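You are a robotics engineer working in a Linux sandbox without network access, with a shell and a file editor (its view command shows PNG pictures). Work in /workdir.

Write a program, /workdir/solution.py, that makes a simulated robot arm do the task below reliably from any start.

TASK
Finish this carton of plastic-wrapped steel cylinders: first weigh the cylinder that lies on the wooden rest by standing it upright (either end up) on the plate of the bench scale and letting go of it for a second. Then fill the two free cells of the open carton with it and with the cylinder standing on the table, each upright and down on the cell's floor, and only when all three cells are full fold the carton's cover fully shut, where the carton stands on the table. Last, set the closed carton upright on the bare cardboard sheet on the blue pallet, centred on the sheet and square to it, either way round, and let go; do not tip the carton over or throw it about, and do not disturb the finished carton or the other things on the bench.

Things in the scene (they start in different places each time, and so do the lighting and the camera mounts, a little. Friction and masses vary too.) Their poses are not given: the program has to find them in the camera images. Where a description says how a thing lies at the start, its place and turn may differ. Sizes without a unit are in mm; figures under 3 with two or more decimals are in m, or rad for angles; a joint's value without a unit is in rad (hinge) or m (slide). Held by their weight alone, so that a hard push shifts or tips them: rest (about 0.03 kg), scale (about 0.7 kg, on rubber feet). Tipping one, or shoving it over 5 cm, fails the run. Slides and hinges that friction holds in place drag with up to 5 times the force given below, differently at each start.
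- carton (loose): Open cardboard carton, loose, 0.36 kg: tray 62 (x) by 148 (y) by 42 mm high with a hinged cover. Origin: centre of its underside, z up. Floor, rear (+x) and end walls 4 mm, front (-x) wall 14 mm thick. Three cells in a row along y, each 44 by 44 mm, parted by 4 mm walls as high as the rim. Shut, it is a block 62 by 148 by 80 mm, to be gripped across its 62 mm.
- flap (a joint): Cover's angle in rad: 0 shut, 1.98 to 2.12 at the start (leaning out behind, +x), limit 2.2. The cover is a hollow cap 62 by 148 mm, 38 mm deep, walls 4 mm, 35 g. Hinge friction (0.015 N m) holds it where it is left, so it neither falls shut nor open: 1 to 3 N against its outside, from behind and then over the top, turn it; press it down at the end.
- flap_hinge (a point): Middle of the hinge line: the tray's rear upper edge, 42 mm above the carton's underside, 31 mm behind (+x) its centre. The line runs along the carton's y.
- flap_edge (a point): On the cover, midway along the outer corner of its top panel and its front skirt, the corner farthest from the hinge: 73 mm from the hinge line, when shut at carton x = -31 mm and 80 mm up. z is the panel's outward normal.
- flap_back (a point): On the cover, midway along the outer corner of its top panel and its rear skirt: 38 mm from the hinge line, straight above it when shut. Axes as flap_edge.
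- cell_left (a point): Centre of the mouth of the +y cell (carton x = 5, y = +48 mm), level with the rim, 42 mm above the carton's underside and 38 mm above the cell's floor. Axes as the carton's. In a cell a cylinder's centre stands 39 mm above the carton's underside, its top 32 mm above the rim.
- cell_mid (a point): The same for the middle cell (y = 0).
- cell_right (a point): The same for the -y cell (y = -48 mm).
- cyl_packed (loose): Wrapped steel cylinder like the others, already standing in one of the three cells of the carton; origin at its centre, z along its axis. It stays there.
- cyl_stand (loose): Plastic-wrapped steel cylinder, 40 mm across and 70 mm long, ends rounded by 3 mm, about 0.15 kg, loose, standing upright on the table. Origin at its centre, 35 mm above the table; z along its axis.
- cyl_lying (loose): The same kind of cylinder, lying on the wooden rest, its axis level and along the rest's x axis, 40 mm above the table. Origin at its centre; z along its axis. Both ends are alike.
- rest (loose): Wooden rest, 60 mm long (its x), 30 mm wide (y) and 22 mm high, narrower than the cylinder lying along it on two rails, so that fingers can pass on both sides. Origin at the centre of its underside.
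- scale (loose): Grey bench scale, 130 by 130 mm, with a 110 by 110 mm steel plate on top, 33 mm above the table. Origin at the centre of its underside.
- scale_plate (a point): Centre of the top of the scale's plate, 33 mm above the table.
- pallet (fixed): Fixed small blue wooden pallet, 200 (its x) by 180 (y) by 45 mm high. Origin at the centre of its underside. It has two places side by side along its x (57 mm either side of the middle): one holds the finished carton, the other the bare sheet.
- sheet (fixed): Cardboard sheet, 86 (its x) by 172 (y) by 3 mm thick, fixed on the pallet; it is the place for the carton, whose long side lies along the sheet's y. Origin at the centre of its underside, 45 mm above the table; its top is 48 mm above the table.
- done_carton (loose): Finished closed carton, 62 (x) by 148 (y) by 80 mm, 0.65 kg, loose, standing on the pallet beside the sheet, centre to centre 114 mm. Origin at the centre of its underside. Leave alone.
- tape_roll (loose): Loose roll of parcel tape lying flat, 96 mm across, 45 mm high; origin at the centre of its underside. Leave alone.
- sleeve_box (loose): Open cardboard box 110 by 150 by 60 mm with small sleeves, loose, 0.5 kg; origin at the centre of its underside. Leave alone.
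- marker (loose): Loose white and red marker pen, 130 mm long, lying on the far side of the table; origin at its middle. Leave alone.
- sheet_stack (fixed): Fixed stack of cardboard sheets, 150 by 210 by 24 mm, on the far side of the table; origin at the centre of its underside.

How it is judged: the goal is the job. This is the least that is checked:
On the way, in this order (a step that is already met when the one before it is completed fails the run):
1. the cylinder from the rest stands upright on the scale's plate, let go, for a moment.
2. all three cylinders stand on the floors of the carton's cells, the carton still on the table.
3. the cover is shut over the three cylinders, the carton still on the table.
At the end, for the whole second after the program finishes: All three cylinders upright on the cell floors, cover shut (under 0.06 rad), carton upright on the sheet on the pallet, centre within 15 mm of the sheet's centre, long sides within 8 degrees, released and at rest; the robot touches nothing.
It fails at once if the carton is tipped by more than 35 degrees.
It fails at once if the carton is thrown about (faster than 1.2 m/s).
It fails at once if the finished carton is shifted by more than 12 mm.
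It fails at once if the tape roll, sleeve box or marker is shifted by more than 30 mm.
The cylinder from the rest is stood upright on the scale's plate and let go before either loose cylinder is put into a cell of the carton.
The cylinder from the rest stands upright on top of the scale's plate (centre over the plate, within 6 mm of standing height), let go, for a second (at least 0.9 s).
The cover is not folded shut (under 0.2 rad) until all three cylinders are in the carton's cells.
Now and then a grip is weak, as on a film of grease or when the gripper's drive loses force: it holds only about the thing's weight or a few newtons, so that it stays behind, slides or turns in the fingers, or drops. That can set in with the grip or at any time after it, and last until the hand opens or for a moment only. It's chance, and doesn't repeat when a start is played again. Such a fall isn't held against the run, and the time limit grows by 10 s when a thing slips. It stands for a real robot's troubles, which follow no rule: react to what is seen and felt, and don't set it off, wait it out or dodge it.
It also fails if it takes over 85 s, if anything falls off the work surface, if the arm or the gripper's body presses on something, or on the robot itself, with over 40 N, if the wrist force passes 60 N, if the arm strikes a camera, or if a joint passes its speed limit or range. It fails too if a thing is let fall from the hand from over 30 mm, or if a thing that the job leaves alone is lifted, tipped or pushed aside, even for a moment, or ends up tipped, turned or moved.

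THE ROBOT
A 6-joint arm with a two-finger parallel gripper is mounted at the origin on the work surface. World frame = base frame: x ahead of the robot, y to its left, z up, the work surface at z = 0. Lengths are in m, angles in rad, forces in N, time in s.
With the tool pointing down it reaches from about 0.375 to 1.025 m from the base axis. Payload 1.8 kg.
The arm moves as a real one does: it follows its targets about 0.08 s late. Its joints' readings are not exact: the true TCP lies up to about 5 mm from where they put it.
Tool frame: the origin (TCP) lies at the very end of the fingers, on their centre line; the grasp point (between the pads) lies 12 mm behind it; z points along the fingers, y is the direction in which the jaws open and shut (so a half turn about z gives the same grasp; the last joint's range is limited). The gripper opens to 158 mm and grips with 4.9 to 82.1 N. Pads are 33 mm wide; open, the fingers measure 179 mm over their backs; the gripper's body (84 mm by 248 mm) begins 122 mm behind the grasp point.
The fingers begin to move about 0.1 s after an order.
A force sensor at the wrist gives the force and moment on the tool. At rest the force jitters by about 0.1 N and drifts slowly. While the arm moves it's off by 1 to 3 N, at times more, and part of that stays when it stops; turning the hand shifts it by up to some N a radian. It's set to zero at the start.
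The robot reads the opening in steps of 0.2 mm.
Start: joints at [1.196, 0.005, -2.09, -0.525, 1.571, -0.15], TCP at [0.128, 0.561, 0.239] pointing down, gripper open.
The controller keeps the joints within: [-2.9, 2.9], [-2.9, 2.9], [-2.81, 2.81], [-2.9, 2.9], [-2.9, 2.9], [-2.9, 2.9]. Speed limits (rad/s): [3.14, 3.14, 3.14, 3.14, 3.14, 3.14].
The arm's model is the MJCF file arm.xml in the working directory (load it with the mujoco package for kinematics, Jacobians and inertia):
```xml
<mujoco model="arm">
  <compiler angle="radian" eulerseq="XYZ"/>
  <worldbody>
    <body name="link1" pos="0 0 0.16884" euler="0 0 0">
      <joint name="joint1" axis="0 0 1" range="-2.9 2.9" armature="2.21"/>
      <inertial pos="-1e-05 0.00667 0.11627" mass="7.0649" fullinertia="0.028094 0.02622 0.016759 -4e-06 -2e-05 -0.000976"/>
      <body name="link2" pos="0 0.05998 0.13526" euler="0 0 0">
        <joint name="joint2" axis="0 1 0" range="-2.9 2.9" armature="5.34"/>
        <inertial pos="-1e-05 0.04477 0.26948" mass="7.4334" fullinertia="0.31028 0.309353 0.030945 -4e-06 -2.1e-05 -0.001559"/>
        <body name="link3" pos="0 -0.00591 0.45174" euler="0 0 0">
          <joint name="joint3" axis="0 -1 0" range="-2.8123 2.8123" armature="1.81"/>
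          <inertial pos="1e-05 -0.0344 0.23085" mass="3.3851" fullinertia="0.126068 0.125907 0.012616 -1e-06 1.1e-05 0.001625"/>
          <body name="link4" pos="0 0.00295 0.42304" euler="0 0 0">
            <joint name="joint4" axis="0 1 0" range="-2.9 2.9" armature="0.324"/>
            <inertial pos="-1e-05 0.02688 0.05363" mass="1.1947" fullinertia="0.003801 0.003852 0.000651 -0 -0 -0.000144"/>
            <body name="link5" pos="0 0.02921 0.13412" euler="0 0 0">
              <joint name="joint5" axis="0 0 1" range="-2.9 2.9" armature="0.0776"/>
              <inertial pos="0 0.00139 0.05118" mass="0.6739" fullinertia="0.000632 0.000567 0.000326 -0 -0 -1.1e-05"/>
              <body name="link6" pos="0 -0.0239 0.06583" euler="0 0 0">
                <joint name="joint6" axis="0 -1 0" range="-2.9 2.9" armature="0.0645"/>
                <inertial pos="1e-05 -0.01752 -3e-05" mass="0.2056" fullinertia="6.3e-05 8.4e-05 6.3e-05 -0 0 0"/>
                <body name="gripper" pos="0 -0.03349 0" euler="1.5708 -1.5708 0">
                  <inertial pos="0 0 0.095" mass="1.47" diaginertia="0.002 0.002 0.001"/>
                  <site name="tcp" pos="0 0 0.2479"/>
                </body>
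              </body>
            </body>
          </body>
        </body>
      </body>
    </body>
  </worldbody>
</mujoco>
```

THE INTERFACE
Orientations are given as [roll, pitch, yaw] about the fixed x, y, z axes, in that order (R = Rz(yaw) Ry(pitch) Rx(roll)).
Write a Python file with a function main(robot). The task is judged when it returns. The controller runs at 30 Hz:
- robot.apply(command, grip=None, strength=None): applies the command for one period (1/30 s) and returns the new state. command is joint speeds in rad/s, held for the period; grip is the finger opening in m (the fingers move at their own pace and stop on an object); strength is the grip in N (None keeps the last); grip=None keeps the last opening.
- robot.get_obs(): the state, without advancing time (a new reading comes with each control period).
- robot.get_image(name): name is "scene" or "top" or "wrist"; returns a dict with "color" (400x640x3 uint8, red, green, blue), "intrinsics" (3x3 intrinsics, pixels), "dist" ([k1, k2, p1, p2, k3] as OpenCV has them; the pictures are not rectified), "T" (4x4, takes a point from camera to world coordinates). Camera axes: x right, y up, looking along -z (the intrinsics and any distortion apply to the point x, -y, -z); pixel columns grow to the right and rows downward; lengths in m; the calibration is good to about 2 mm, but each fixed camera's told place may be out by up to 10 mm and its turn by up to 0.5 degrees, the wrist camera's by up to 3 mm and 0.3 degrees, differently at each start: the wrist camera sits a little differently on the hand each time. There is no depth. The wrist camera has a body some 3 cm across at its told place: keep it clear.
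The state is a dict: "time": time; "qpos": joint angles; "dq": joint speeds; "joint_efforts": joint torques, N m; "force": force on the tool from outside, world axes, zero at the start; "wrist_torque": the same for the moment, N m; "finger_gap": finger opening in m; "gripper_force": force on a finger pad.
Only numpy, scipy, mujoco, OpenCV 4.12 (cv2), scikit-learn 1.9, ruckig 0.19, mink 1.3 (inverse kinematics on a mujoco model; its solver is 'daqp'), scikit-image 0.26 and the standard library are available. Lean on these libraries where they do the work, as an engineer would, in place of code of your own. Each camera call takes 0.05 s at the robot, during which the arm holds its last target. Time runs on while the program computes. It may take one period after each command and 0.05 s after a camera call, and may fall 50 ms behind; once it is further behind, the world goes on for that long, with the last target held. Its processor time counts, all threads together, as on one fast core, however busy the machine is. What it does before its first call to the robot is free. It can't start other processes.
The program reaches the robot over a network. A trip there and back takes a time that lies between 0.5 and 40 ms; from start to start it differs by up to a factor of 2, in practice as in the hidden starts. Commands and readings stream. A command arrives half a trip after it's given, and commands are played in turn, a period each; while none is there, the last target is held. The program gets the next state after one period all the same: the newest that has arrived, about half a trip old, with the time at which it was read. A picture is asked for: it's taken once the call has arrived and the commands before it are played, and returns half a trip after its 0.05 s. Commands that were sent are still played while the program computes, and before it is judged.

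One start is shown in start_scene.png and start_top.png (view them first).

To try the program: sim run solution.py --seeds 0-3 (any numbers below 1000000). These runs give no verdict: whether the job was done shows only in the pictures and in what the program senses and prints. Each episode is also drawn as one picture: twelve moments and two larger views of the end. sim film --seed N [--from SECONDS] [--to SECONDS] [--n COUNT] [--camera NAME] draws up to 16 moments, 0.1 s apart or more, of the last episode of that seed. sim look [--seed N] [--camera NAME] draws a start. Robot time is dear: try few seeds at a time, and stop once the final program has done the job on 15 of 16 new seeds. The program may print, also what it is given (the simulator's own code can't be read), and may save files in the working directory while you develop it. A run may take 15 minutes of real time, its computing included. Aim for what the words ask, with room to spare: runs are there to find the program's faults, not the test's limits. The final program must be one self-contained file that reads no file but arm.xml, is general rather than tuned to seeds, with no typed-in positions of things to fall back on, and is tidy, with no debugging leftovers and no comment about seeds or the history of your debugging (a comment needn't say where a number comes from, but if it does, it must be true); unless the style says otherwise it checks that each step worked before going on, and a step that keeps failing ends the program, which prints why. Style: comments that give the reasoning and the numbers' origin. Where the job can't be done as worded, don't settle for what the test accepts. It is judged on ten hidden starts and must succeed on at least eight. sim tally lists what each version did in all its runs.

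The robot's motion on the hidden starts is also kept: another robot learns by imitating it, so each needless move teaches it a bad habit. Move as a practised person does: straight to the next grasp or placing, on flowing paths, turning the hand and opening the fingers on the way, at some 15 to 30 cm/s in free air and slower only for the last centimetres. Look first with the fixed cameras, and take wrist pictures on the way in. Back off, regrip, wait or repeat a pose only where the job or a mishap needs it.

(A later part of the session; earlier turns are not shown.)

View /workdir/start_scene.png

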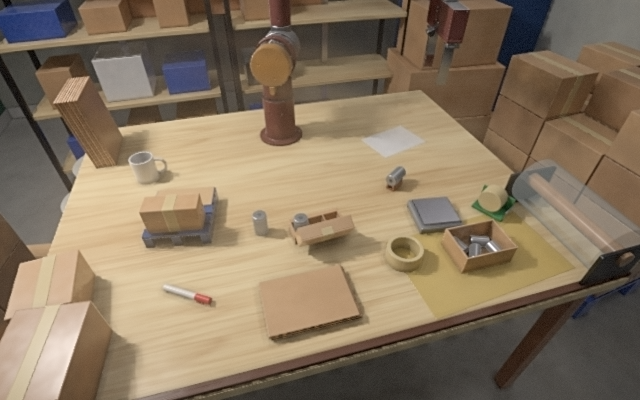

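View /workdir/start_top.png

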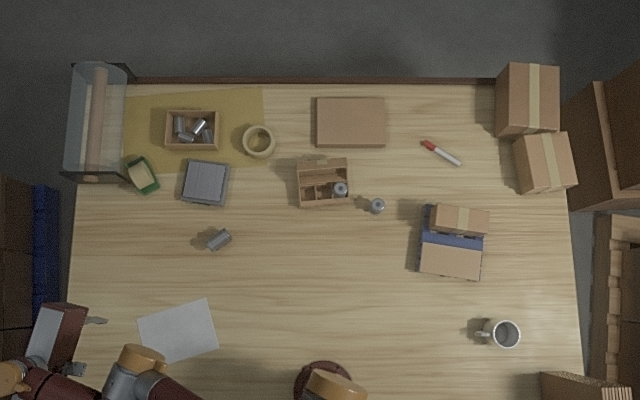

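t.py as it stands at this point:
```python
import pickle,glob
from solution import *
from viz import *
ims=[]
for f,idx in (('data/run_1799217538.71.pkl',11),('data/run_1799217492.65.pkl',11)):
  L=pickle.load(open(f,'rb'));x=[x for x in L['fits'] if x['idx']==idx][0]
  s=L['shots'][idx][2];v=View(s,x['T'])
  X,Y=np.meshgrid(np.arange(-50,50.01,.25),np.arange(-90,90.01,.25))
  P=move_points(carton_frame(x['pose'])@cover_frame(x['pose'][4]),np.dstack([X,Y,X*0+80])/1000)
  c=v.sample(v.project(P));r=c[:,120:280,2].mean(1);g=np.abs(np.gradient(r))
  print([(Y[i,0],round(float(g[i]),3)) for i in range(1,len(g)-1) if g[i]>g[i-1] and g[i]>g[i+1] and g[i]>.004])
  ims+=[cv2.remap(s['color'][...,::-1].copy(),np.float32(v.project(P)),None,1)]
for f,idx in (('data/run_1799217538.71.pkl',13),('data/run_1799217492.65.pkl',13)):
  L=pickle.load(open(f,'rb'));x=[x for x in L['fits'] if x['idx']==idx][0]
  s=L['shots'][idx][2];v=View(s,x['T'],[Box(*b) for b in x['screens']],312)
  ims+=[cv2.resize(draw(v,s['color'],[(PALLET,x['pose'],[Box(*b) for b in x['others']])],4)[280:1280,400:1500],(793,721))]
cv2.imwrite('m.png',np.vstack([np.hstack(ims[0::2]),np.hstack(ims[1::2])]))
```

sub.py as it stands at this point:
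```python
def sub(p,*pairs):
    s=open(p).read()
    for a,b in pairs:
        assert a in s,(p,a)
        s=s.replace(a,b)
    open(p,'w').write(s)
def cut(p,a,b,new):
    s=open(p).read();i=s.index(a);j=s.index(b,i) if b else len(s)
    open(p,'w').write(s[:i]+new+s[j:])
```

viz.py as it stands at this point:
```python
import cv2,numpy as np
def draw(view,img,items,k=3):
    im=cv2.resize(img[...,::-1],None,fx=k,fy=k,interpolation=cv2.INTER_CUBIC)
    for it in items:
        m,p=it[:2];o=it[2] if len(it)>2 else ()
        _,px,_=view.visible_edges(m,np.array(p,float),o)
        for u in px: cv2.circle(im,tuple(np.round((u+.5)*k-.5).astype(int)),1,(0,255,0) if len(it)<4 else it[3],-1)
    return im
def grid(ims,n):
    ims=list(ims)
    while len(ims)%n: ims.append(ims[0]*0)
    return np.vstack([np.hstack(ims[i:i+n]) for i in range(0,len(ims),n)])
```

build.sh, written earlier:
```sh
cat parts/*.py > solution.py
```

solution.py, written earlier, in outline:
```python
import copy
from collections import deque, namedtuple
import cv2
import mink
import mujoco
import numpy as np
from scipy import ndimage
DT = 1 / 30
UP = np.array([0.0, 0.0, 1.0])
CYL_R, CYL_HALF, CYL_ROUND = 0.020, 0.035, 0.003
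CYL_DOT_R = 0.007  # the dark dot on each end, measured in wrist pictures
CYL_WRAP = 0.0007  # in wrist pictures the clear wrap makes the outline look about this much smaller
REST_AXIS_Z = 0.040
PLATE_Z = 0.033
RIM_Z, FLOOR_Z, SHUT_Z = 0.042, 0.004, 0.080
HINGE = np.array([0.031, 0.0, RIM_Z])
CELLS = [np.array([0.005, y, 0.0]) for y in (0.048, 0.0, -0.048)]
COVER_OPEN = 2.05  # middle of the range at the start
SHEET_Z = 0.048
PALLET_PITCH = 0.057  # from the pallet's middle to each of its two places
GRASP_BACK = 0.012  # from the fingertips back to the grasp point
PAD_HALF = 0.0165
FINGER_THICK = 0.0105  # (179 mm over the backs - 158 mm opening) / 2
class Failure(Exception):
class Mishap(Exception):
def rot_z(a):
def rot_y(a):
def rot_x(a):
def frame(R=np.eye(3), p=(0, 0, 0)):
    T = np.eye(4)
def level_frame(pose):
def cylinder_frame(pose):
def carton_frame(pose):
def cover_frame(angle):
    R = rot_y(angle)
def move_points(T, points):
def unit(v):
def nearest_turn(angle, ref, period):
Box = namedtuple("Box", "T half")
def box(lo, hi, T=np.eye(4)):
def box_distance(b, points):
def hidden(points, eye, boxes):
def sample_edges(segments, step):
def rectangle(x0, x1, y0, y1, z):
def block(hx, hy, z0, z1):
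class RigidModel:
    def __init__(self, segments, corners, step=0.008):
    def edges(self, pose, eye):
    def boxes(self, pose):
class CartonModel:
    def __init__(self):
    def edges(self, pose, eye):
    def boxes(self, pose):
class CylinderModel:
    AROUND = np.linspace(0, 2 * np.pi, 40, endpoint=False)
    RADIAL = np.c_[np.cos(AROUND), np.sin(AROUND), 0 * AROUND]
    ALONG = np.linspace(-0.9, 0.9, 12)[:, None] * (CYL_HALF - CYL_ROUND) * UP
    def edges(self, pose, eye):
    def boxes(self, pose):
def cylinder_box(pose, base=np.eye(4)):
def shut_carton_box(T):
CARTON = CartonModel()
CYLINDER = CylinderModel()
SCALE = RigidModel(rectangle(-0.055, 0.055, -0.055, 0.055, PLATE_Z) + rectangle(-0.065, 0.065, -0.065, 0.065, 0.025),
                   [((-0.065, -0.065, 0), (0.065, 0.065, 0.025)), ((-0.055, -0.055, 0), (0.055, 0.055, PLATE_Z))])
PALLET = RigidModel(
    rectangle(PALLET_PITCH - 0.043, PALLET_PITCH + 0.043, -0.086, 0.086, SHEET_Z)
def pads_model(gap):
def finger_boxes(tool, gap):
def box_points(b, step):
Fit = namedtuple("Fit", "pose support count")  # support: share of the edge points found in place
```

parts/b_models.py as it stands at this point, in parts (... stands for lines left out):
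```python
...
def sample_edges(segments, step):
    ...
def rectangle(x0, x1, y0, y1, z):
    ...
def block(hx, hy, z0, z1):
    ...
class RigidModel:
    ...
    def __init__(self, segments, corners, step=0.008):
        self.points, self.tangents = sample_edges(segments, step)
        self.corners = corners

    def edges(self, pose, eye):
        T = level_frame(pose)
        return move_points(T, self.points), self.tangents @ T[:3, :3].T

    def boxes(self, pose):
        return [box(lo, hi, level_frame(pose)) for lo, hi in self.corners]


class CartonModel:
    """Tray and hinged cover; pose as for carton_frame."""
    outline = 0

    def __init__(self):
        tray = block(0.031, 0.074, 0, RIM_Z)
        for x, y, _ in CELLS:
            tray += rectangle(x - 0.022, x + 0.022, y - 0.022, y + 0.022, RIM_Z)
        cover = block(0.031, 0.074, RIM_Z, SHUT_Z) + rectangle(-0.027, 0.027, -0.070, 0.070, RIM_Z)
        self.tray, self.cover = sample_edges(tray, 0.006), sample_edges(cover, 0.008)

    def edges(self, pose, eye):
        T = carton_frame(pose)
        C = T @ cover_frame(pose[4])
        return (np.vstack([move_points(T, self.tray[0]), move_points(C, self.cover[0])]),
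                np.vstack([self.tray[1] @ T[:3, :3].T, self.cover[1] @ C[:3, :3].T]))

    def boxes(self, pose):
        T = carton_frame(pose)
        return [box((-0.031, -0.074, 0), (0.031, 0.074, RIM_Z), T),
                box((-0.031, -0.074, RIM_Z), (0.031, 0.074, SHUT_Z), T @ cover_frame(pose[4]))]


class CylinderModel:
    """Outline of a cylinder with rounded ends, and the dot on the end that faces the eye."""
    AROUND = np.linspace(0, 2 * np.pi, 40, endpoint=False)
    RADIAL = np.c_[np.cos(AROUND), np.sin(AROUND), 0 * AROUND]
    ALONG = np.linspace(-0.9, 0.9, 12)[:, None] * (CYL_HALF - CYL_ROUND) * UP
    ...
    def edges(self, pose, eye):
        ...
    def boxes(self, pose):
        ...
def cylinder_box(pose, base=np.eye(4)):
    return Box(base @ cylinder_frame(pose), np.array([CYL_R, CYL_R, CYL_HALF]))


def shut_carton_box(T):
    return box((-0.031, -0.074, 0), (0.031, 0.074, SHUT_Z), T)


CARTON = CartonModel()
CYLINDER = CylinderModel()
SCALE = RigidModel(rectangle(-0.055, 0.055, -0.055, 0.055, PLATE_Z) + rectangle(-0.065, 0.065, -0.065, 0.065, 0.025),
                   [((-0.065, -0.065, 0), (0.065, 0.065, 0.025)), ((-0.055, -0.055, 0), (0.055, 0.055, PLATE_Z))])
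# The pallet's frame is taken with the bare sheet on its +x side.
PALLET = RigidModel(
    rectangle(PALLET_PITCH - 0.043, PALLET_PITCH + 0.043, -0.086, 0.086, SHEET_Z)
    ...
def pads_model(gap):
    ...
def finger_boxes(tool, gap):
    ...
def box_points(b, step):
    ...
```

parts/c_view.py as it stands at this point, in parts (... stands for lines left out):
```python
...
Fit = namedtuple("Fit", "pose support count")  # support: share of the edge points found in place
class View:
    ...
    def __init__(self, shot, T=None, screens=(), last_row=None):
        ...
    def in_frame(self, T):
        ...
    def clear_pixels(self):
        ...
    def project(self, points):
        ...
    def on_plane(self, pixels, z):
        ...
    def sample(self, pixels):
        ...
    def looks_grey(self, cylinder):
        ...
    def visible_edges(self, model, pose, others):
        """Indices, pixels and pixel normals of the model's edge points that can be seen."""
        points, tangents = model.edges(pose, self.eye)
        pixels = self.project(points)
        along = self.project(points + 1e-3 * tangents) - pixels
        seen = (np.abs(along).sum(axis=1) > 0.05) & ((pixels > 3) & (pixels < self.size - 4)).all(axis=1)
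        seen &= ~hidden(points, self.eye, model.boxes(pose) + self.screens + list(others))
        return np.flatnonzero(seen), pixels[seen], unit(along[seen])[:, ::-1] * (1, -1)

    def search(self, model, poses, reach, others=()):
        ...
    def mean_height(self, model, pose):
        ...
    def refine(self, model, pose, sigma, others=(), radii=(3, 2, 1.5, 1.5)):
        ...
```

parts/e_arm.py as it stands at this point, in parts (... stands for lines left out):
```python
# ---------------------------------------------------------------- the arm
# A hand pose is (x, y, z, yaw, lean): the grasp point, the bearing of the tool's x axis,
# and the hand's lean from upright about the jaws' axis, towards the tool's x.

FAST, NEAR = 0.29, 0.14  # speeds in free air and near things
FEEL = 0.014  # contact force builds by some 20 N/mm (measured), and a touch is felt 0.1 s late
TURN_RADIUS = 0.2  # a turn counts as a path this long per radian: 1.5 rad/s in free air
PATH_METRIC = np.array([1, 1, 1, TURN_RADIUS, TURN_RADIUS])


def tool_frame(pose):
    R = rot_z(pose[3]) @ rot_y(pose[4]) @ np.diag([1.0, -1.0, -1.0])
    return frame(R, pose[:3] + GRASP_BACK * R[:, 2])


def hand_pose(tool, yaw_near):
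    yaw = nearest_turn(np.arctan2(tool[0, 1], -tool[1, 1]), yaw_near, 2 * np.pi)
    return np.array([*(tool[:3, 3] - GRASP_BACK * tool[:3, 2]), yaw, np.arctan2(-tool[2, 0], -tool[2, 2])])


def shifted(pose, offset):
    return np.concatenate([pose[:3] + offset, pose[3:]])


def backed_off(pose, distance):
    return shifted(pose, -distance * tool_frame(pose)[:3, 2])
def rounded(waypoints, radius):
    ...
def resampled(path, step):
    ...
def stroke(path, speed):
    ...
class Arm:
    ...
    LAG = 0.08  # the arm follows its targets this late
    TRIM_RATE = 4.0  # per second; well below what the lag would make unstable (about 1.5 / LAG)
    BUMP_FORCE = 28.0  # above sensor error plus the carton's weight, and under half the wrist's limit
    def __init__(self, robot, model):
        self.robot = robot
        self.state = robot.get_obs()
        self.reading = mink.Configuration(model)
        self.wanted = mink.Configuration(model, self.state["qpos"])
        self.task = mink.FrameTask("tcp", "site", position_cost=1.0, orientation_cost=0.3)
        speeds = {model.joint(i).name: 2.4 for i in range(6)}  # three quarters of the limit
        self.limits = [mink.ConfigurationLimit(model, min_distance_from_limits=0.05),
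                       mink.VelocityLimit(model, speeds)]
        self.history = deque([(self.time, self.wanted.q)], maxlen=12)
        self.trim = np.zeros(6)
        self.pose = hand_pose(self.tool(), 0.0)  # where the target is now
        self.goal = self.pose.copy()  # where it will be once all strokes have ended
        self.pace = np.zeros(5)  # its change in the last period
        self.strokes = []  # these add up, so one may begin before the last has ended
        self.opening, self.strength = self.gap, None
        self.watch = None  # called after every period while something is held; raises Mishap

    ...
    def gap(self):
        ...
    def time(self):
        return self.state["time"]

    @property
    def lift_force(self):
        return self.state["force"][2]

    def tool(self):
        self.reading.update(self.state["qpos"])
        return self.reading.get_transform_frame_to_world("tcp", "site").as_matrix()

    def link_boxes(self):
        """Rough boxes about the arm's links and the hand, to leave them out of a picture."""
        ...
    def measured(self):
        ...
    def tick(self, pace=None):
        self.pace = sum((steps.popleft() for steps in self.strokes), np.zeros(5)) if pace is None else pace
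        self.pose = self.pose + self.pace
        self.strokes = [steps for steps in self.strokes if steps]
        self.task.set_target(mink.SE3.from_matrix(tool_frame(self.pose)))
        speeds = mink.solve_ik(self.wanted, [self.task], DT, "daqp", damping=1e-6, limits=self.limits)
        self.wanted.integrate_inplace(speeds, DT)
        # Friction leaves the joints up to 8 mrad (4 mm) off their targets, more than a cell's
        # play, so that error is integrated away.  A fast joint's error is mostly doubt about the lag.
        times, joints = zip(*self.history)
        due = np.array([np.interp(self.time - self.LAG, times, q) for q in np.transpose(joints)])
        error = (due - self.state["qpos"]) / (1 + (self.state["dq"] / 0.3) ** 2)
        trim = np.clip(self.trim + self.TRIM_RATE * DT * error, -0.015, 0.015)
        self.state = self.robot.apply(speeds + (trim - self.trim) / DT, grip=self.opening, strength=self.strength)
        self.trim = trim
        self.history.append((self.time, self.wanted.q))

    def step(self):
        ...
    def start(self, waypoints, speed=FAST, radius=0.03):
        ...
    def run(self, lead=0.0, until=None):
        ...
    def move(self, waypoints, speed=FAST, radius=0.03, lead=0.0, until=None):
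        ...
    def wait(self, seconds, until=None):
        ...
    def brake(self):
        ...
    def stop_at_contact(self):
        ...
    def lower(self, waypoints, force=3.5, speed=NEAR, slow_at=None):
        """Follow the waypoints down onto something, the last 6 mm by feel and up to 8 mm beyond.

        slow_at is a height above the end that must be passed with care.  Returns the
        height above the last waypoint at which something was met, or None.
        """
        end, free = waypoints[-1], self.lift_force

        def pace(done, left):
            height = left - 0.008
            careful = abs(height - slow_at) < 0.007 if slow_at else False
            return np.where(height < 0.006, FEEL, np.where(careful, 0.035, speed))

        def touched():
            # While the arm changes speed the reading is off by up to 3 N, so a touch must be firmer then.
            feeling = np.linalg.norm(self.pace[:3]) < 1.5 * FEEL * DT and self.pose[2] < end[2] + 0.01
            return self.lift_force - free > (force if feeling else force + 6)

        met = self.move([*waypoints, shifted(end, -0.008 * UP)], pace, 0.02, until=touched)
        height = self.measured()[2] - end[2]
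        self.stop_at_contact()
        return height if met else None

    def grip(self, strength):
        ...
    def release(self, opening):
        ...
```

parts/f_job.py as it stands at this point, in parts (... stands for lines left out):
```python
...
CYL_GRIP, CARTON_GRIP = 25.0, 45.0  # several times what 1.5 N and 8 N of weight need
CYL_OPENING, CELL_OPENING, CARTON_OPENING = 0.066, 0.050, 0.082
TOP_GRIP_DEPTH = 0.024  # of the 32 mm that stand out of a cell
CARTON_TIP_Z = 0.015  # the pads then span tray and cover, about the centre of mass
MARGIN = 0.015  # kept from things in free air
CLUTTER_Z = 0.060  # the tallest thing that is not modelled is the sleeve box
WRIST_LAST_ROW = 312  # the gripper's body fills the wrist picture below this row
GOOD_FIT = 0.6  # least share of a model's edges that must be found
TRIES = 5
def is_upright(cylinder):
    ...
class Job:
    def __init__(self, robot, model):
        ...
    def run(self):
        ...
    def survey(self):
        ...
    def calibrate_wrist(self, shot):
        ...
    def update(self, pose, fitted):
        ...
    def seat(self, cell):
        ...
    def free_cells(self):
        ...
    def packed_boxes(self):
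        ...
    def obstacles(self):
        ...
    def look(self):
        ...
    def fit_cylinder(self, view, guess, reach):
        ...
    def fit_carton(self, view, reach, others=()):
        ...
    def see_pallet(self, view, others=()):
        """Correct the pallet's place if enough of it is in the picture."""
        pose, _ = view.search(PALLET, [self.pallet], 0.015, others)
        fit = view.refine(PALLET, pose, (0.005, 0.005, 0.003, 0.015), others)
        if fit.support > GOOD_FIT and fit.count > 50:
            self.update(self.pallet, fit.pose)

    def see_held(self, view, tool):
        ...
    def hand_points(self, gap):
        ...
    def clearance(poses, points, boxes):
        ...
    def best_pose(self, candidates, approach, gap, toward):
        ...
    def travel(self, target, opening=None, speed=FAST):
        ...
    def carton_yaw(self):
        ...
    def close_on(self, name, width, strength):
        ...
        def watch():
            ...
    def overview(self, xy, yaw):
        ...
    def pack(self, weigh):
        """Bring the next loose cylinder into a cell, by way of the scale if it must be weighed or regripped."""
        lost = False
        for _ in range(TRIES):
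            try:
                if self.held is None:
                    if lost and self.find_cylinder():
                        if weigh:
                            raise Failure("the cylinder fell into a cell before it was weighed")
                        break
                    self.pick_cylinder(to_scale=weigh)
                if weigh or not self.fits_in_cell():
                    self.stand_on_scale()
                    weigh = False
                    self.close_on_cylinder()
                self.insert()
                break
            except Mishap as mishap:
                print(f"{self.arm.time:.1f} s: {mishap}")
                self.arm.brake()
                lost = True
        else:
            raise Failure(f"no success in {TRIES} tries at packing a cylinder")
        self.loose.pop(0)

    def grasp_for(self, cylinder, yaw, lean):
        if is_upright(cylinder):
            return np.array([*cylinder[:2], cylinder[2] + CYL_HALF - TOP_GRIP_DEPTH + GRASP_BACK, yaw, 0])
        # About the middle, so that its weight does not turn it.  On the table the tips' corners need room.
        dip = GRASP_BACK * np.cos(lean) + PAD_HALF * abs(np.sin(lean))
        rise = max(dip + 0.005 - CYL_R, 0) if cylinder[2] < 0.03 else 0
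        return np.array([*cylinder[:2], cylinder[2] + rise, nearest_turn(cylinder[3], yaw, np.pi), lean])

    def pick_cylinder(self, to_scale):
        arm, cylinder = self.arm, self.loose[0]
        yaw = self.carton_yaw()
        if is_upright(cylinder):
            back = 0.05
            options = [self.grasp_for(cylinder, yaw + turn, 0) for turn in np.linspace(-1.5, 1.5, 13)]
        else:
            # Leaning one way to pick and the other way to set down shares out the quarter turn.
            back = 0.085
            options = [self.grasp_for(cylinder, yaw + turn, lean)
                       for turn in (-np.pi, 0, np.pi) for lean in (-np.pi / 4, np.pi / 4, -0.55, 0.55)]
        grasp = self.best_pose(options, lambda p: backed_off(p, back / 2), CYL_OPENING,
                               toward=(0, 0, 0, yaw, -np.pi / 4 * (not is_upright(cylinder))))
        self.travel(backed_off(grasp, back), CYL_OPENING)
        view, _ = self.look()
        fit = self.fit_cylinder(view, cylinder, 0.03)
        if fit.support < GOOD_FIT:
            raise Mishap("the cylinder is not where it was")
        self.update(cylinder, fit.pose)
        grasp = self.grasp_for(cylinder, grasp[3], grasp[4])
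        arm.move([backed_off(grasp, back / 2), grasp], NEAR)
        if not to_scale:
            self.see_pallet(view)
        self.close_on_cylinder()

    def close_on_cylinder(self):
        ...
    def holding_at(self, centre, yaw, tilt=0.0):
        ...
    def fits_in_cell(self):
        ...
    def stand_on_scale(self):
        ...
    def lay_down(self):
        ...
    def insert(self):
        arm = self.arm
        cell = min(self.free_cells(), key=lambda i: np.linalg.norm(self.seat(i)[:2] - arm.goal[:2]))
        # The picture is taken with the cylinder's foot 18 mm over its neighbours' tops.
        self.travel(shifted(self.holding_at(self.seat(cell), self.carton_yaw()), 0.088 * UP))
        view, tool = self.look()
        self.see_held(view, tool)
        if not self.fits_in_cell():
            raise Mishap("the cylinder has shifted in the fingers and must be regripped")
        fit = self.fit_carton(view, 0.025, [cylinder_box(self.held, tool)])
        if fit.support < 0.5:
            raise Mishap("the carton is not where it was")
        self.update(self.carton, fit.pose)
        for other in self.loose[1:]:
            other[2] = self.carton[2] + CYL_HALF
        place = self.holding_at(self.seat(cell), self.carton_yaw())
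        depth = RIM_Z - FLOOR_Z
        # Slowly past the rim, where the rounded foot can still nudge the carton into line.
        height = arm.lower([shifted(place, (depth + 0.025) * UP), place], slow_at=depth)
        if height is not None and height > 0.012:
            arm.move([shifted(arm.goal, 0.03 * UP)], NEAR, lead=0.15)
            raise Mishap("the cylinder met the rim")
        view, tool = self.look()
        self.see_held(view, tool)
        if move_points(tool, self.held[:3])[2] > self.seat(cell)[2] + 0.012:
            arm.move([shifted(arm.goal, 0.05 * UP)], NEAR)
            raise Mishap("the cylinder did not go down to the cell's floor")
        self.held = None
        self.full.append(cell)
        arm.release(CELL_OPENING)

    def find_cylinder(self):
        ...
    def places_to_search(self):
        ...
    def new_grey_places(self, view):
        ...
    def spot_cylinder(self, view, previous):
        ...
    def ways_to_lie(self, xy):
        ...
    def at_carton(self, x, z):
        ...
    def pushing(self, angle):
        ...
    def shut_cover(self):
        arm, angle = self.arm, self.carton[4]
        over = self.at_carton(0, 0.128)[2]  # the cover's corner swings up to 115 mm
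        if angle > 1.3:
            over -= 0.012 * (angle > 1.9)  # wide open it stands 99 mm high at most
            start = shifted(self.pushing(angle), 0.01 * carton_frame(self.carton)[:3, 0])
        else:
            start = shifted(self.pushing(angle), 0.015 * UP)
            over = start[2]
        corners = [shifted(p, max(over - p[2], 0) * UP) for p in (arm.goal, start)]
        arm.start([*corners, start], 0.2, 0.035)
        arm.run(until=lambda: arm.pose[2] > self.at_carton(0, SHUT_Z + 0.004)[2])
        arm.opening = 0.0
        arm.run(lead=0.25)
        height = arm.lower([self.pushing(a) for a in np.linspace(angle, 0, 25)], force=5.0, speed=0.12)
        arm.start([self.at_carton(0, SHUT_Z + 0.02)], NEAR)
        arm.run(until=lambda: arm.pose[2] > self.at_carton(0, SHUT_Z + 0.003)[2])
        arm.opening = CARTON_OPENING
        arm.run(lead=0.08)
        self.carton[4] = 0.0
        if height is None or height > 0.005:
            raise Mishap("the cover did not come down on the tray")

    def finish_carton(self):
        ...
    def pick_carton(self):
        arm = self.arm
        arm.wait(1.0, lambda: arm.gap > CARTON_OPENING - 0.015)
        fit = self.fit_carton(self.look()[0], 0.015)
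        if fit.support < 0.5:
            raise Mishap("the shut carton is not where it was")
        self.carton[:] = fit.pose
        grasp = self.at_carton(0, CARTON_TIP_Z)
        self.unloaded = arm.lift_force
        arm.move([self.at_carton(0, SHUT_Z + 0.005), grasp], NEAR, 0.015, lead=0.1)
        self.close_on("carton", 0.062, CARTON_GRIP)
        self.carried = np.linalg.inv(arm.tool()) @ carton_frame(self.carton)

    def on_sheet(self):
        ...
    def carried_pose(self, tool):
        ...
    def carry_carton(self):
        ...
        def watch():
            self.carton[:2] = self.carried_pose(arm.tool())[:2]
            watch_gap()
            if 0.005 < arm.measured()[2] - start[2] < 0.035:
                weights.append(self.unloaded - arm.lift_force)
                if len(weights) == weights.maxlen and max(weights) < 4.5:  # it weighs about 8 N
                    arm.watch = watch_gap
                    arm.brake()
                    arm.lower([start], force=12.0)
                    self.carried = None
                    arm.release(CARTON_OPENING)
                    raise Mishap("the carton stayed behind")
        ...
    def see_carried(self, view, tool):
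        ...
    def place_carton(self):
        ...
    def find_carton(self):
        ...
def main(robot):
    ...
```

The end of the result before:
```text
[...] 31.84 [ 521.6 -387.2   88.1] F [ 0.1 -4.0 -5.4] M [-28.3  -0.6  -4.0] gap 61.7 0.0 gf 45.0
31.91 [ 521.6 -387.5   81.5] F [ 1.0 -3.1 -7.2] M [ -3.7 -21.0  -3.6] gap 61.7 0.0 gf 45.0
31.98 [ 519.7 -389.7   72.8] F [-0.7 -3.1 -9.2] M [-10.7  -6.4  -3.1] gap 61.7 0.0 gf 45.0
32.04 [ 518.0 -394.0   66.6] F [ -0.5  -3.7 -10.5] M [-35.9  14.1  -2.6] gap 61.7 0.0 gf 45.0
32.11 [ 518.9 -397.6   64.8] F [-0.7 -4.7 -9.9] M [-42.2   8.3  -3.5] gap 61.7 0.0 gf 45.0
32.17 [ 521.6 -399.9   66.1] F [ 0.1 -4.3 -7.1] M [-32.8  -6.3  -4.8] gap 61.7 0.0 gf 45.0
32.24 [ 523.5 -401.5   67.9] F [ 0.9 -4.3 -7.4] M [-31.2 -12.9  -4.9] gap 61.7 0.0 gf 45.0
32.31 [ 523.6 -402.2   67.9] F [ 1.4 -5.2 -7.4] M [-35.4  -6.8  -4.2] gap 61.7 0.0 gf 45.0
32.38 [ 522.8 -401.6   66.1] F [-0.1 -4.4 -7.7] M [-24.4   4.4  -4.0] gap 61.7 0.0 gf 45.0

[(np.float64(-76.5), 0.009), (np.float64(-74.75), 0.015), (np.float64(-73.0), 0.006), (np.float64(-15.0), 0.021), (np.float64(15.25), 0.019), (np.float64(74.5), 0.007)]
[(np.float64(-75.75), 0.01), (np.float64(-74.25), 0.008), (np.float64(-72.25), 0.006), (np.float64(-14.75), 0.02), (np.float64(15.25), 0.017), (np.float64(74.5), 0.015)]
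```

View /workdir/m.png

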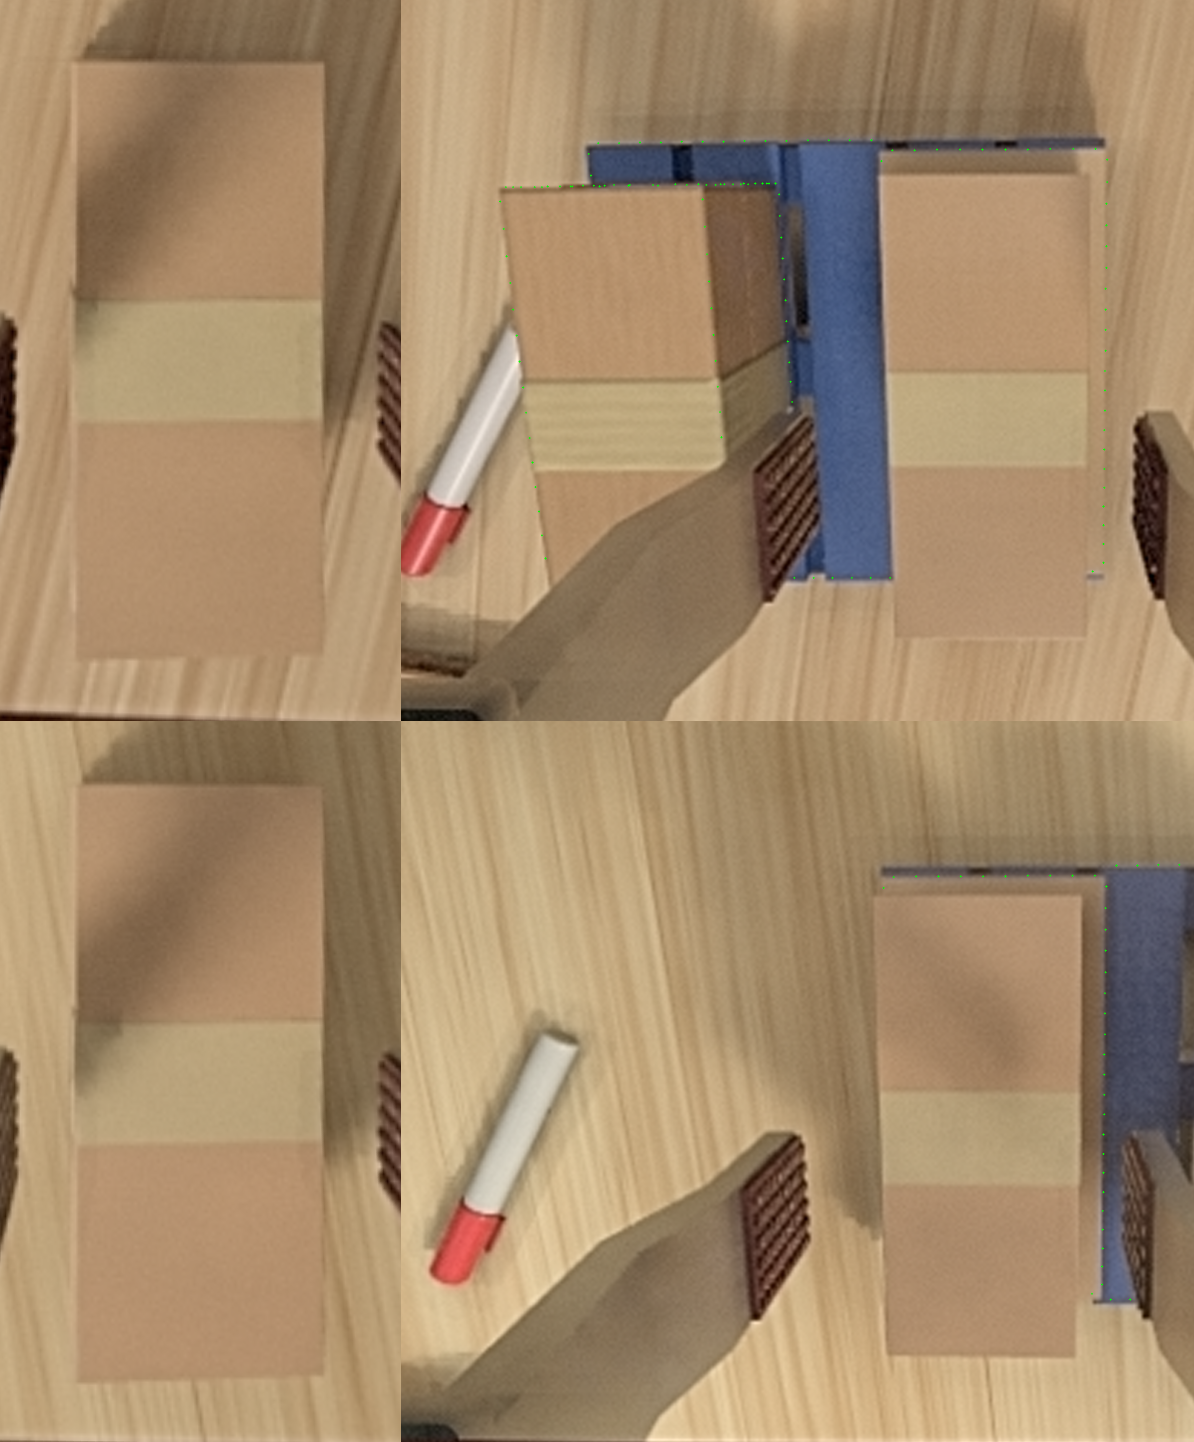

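```bash
cd /workdir; cat > t.py <<'E'
import pickle,glob
from solution import *
from scipy.optimize import least_squares
np.set_printoptions(precision=4,suppress=True,linewidth=200)
m=mujoco.MjModel.from_xml_path('arm.xml');d=mujoco.MjData(m)
for f in ('data/run_1799217538.71.pkl','data/run_1799217492.65.pkl'):
  L=pickle.load(open(f,'rb'))
  C=np.array([c for c,g,o in L['states']]);Q=np.array([o['qpos'] for c,g,o in L['states']]);V=np.array([o['dq'] for c,g,o in L['states']]);E=np.array([o['joint_efforts'] for c,g,o in L['states']])
  T=np.array([1.196,.005,-2.09,-.525,1.571,-.15])+np.cumsum(C,0)*DT;n=np.arange(len(T))
  A=np.gradient(ndimage.gaussian_filter1d(C,1,axis=0),axis=0)/DT;MA=[];Md=[]
  for q,a in zip(Q,A):
    d.qpos[:]=q;mujoco.mj_forward(m,d);r=np.zeros(6);mujoco.mj_mulM(m,d,r,a);MA.append(r)
  MA=np.array(MA)
  for j in range(6):
    def hp(x,tau):
      y=np.zeros_like(x);s=0
      for i,v in enumerate(x): s+=(v-s)*DT/tau;y[i]=v-s
      return y
    def model(p,use):
      sh=lambda x,k:np.interp(n-k,n,x)
      fr=np.tanh(ndimage.gaussian_filter1d(V[:,j],.5)/.01)
      return sh(T[:,j],p[0])-hp(p[1]*sh(use[:,j],p[4])+p[2]*fr,abs(p[3])+.04)-Q[:,j]
    out=[]
    for use in (MA,A):
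      o=least_squares(model,[2.3,.0005,.001,.5,2.5],args=(use,),loss='soft_l1',f_scale=.001,x_scale=[1,1e-3,1e-3,1,1]);out+=[o.x*[1,1e3,1e3,1,1],round(1e3*np.std(o.fun),2)]
    print(j,*out,'raw',round(1e3*np.std(np.interp(n-o.x[0],n,T[:,j])-Q[:,j]),2))
E
python t.py
```

```text
0 [ 2.121  -0.3012  3.1003  3.1505 -4.5224] 1.95 [ 2.1695 -0.5191  2.9952  2.7468  8.4965] 1.99 raw 2.84
1 [2.2162 0.1183 2.2242 0.6573 3.4321] 2.17 [2.2108 0.8654 2.2514 0.6592 3.557 ] 2.18 raw 2.9
2 [2.2286 0.0538 1.8537 4.1502 2.3773] 2.49 [ 2.262  -0.6173  1.8344  2.8421  8.0001] 2.49 raw 2.97
3 [ 2.2413 -4.9442  2.1216  0.4197  3.8775] 2.49 [ 2.225  -1.5088  2.3407 -0.3587  3.5051] 2.34 raw 3.28
4 [2.2783 5.9605 0.5978 0.3138 1.7151] 2.71 [  2.2942  -3.7052   0.9428 -24.1982   3.7817] 1.79 raw 2.69
5 [  2.0885 -18.0561   1.18     1.6196   2.0887] 0.79 [ 2.0886 -1.1715  1.1794  1.6201  2.0885] 0.79 raw 1.46
0 [ 2.3942 -0.1813  3.5444  4.7988 -3.641 ] 2.33 [ 2.3984 -0.5636  3.5303  4.7821 -3.0001] 2.33 raw 3.57
1 [2.4025 0.0844 2.8597 0.5188 3.8401] 2.41 [ 2.4013  0.6068  2.8672 -0.5194  3.8927] 2.41 raw 3.28
2 [ 2.5723 -0.2635  2.8119  3.8213  8.0766] 2.58 [ 2.5674 -0.632   2.8123  3.9945  8.    ] 2.58 raw 3.41
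3 [ 2.4369 -6.6587  2.8494  0.6081  3.6854] 2.66 [ 2.4446 -1.5835  2.876   0.558   3.4097] 2.58 raw 3.84
4 [ 2.528  -4.4657  0.8934 43.9833  8.6594] 3.11 [ 2.5751 -3.3693  0.8498 20.0455  4.3256] 2.12 raw 3.21
5 [  2.3486 -17.6628   0.7417   1.1708   2.6856] 0.84 [ 2.3487 -1.1454  0.7408  1.1681  2.6857] 0.84 raw 1.28
```

```bash
cd /workdir; python - <<'E'
from sub import *
cut('parts/b_models.py',"    def __init__(self):\n        tray","    def boxes(self, pose):\n        T = carton_frame",'''    def __init__(self):
        tray = block(0.031, 0.074, 0, RIM_Z)
        for x, y, _ in CELLS:
            tray += rectangle(x - 0.022, x + 0.022, y - 0.022, y + 0.022, RIM_Z)
        cover = block(0.031, 0.074, RIM_Z, SHUT_Z) + rectangle(-0.027, 0.027, -0.070, 0.070, RIM_Z)
        cover += [((-0.031, y, SHUT_Z), (0.031, y, SHUT_Z)) for y in (-TAPE_HALF, TAPE_HALF)]
        self.tray, self.cover = sample_edges(tray, 0.006), sample_edges(cover, 0.006)
        self.on_seam = np.abs(np.append(self.tray[0][:, 2], self.cover[0][:, 2]) - RIM_Z) < 1e-6

    def edges(self, pose, eye):
        T = carton_frame(pose)
        C = T @ cover_frame(pose[4])
        tangents = np.vstack([self.tray[1] @ T[:3, :3].T, self.cover[1] @ C[:3, :3].T])
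        if pose[4] < 0.2:
            tangents[self.on_seam] = 0  # shut, the seam hardly shows
        return np.vstack([move_points(T, self.tray[0]), move_points(C, self.cover[0])]), tangents

''')
sub('parts/a_head.py',("SHEET_Z =","TAPE_HALF = 0.015  # half the width of the tape across the cover, measured in wrist pictures\nSHEET_Z ="))
sub('parts/c_view.py',("""        seen = (np.abs(along).sum(axis=1) > 0.05) & ((pixels > 3) & (pixels < self.size - 4)).all(axis=1)
""","""        # An edge seen nearly end on would crowd its points into a few pixels.
        broadside = np.linalg.norm(np.cross(tangents, unit(points - self.eye)), axis=1) > 0.35
        seen = broadside & ((pixels > 3) & (pixels < self.size - 4)).all(axis=1)
"""))
p='parts/e_arm.py'
cut(p,"        end, free = waypoints[-1]","        met = self.move([*way",'''        end = waypoints[-1]

        def pace(done, left):
            height = left - 0.008
            limit = np.minimum(speed, FEEL + EASE * np.maximum(height - 0.004, 0))
            if slow_at:
                limit = np.minimum(limit, 0.035 + EASE * np.maximum(abs(height - slow_at) - 0.004, 0))
            return limit

        def touched():
            # While the arm changes speed the reading is off by up to 3 N, so a touch must be firmer then.
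            feeling = np.linalg.norm(self.pace[:3]) < 2 * FEEL * DT and self.pose[2] < end[2] + 0.01
            return self.lift_force - self.usual_force() > (force if feeling else force + 5)

''')
sub(p,("the last 6 mm by feel","the last 4 mm by feel"),
("TURN_RADIUS = 0.2 ","EASE = 5.0  # speed per distance left when closing in: braking hard, the arm overshoots by 3 mm\nTURN_RADIUS = 0.2 "),
("    def tool(self):",'''    def usual_force(self):
        """The upward force of the last second, which the jolts of moving hardly sway."""
        return np.median(self.forces)

    def tool(self):'''),
("        self.trim = np.zeros(6)\n","        self.trim = np.zeros(6)\n        self.forces = deque([self.lift_force], maxlen=30)\n"),
("        self.trim = trim\n","        self.trim = trim\n        self.forces.append(self.lift_force)\n"),
("def shifted(",'''def closing_in(done, left):
    """The speed on the last stretch to a grasp."""
    return np.minimum(NEAR + 0.03, 0.04 + EASE * left)


def shifted('''))
p='parts/f_job.py'
sub(p,("arm.move([backed_off(grasp, back / 2), grasp], NEAR)","arm.move([backed_off(grasp, back / 2), grasp], closing_in, lead=0.15)"),
("""        if not to_scale:
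            self.see_pallet(view)
        self.close_on_cylinder()""","        self.close_on_cylinder()"),
("        grasp = self.grasp_for(cylinder, grasp[3], grasp[4])\n","        self.see_pallet(view)\n        grasp = self.grasp_for(cylinder, grasp[3], grasp[4])\n"),
("self.pick_cylinder(to_scale=weigh)","self.pick_cylinder()"),("pick_cylinder(self, to_scale)","pick_cylinder(self)"),
("""        self.unloaded = arm.lift_force
        arm.move([self.at_carton(0, SHUT_Z + 0.005), grasp], NEAR, 0.015, lead=0.1)
""","""        arm.move([self.at_carton(0, SHUT_Z + 0.005), grasp], closing_in, 0.015, lead=0.15)
        self.unloaded = arm.usual_force()
"""),
("force=5.0, speed=0.12","force=8.0, speed=0.12"),("max(weights) < 4.5","np.median(weights) < 4.0"),
("(0.005, 0.005, 0.003, 0.015), others)\n        if fit.support > GOOD_FIT and fit.count > 50:","(0.005, 0.005, 0, 0.015), others)\n        if fit.support > GOOD_FIT and fit.count > 50:"),
("        pose, _ = view.search(PALLET","        if np.linalg.norm(self.pallet[:2] - view.eye[:2]) > 0.3:\n            return\n        pose, _ = view.search(PALLET"),
("        for other in self.loose[1:]:\n","        # The arm's readings put the table a few mm off zero; the carton's size in the picture tells how far.\n        self.pallet[2] = self.carton[2]\n        for other in self.loose[1:]:\n"),
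("arm.lower([start], force=12.0)","arm.lower([start], force=10.0)"))
E
sh build.sh; cat > t.py <<'E'
import pickle,glob,time
from solution import *
from viz import *
np.set_printoptions(precision=4,suppress=True,linewidth=200)
ims=[]
for f,ids in (('data/run_1799217538.71.pkl',(10,13,14,15,16,17,19)),('data/run_1799217492.65.pkl',(10,13))):
 L=pickle.load(open(f,'rb'));pal=[x for x in L['fits'] if x['name']=='PALLET'][-1]['pose']
 for idx in ids:
  x=[x for x in L['fits'] if x['idx']==idx and x['name']=='CartonModel'][0]
  s=L['shots'][idx][2];view=View(s,x['T'],[Box(*b) for b in x['screens']],312)
  c=x['pose']+(.02,-.015,0,.13,0,0);fin=PALLET.boxes(pal)[1:];fits=[];t=time.time()
  for cover in (0,.4,.9,1.4,2):
   for z,tilt in [(0,0),(SHEET_Z,0),(.024,.35),(.024,-.35)]:
    poses=[(*c[:2],z,c[3]+turn,cover,tilt) for turn in np.linspace(-.4,.4,17)]
    pose,sc=view.search(CARTON,poses,.06,fin)
    fits.append((view.refine(CARTON,pose,(0.005, 0.005, 0.003 + 0.02 * abs(tilt), 0.05, 0.1, 0.4 * abs(tilt)),fin,radii=(4,3,2,1.5)),sc))
  fits.sort(key=lambda f:-f[0].support)
  print(idx,round(time.time()-t,2),*[f'{f.pose} {f.support:.2f} {sc:.2f} {f.count}' for f,sc in fits[:3]],sep='\n   ')
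  ims.append(draw(view,s['color'],[(CARTON,fits[0][0].pose)],2)[100:660,340:940])
cv2.imwrite('m.png',grid(ims,3))
E
python t.py
```

View /workdir/m.png

```text
10
   2.65
   [ 0.5229 -0.0164 -0.0022 -0.2274  0.0535  0.    ] 0.92 0.61 105
   [ 0.5276  0.0058  0.0258 -0.24    0.0511  0.3417] 0.58 0.50 88
   [ 0.5225 -0.0214  0.0176 -0.236   0.0183 -0.3548] 0.54 0.42 125
13
   2.71
   [ 0.526  -0.3874  0.0504  0.1941  1.3912  0.    ] 0.54 0.49 298
   [ 0.5382 -0.4195  0.016   0.1278  1.3811 -0.3386] 0.52 0.54 314
   [ 0.5373 -0.3949 -0.0025  0.1909  1.3918  0.    ] 0.51 0.54 315
14
   2.5
   [ 0.5374 -0.4213  0.0189  0.1343  1.3954 -0.3632] 0.53 0.54 321
   [ 0.53   -0.3859  0.0479  0.1982  1.3392  0.    ] 0.44 0.50 223
   [ 0.5968 -0.384   0.0007  0.2012  0.4489  0.    ] 0.44 0.55 132
15
   2.75
   [ 0.5271 -0.3882  0.0476  0.1932  1.3735  0.    ] 0.51 0.44 287
   [ 0.5385 -0.3983  0.0019  0.1933  1.3742  0.    ] 0.51 0.55 331
   [ 0.5378 -0.4149  0.0187  0.1207  1.3617 -0.3467] 0.50 0.53 342
16
   2.84
   [ 0.539  -0.4207  0.0168  0.1332  1.3993 -0.3832] 0.51 0.54 338
   [ 0.5876 -0.3549  0.0248  0.263   0.3262  0.4241] 0.48 0.58 159
   [ 0.5311 -0.3851  0.0488  0.1998  1.3464  0.    ] 0.46 0.51 223
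17
   2.88
   [ 0.5923 -0.3869  0.0021  0.1993  0.3715  0.    ] 0.55 0.40 165
   [ 0.5402 -0.3978  0.0026  0.1984  1.3723  0.    ] 0.54 0.55 331
   [ 0.597  -0.386   0.0014  0.1968 -0.0692  0.    ] 0.53 0.44 99
19
   2.43
   [ 0.529  -0.3942  0.055   0.1928  1.3928  0.    ] 0.48 0.52 294
   [ 0.59   -0.3848  0.0025  0.196   0.4171  0.    ] 0.44 0.47 144
   [ 0.5399 -0.4177  0.0173  0.1298  1.3849 -0.3188] 0.41 0.51 311
10
   2.58
   [ 0.5273  0.0281 -0.0021  0.1814  0.0526  0.    ] 0.98 0.58 105
   [ 0.5352 -0.0055  0.0159  0.195   0.0313 -0.3716] 0.57 0.43 116
   [0.5277 0.0387 0.0359 0.1706 1.3863 0.4105] 0.46 0.39 218
13
   2.67
   [ 0.4921 -0.3228  0.0453 -0.0895 -0.0034  0.    ] 0.99 0.64 89
   [ 0.4814 -0.327   0.0461 -0.0819  0.5629  0.    ] 0.53 0.58 153
   [ 0.5581 -0.385   0.0474  0.0157  1.4329  0.    ] 0.52 0.34 294
```

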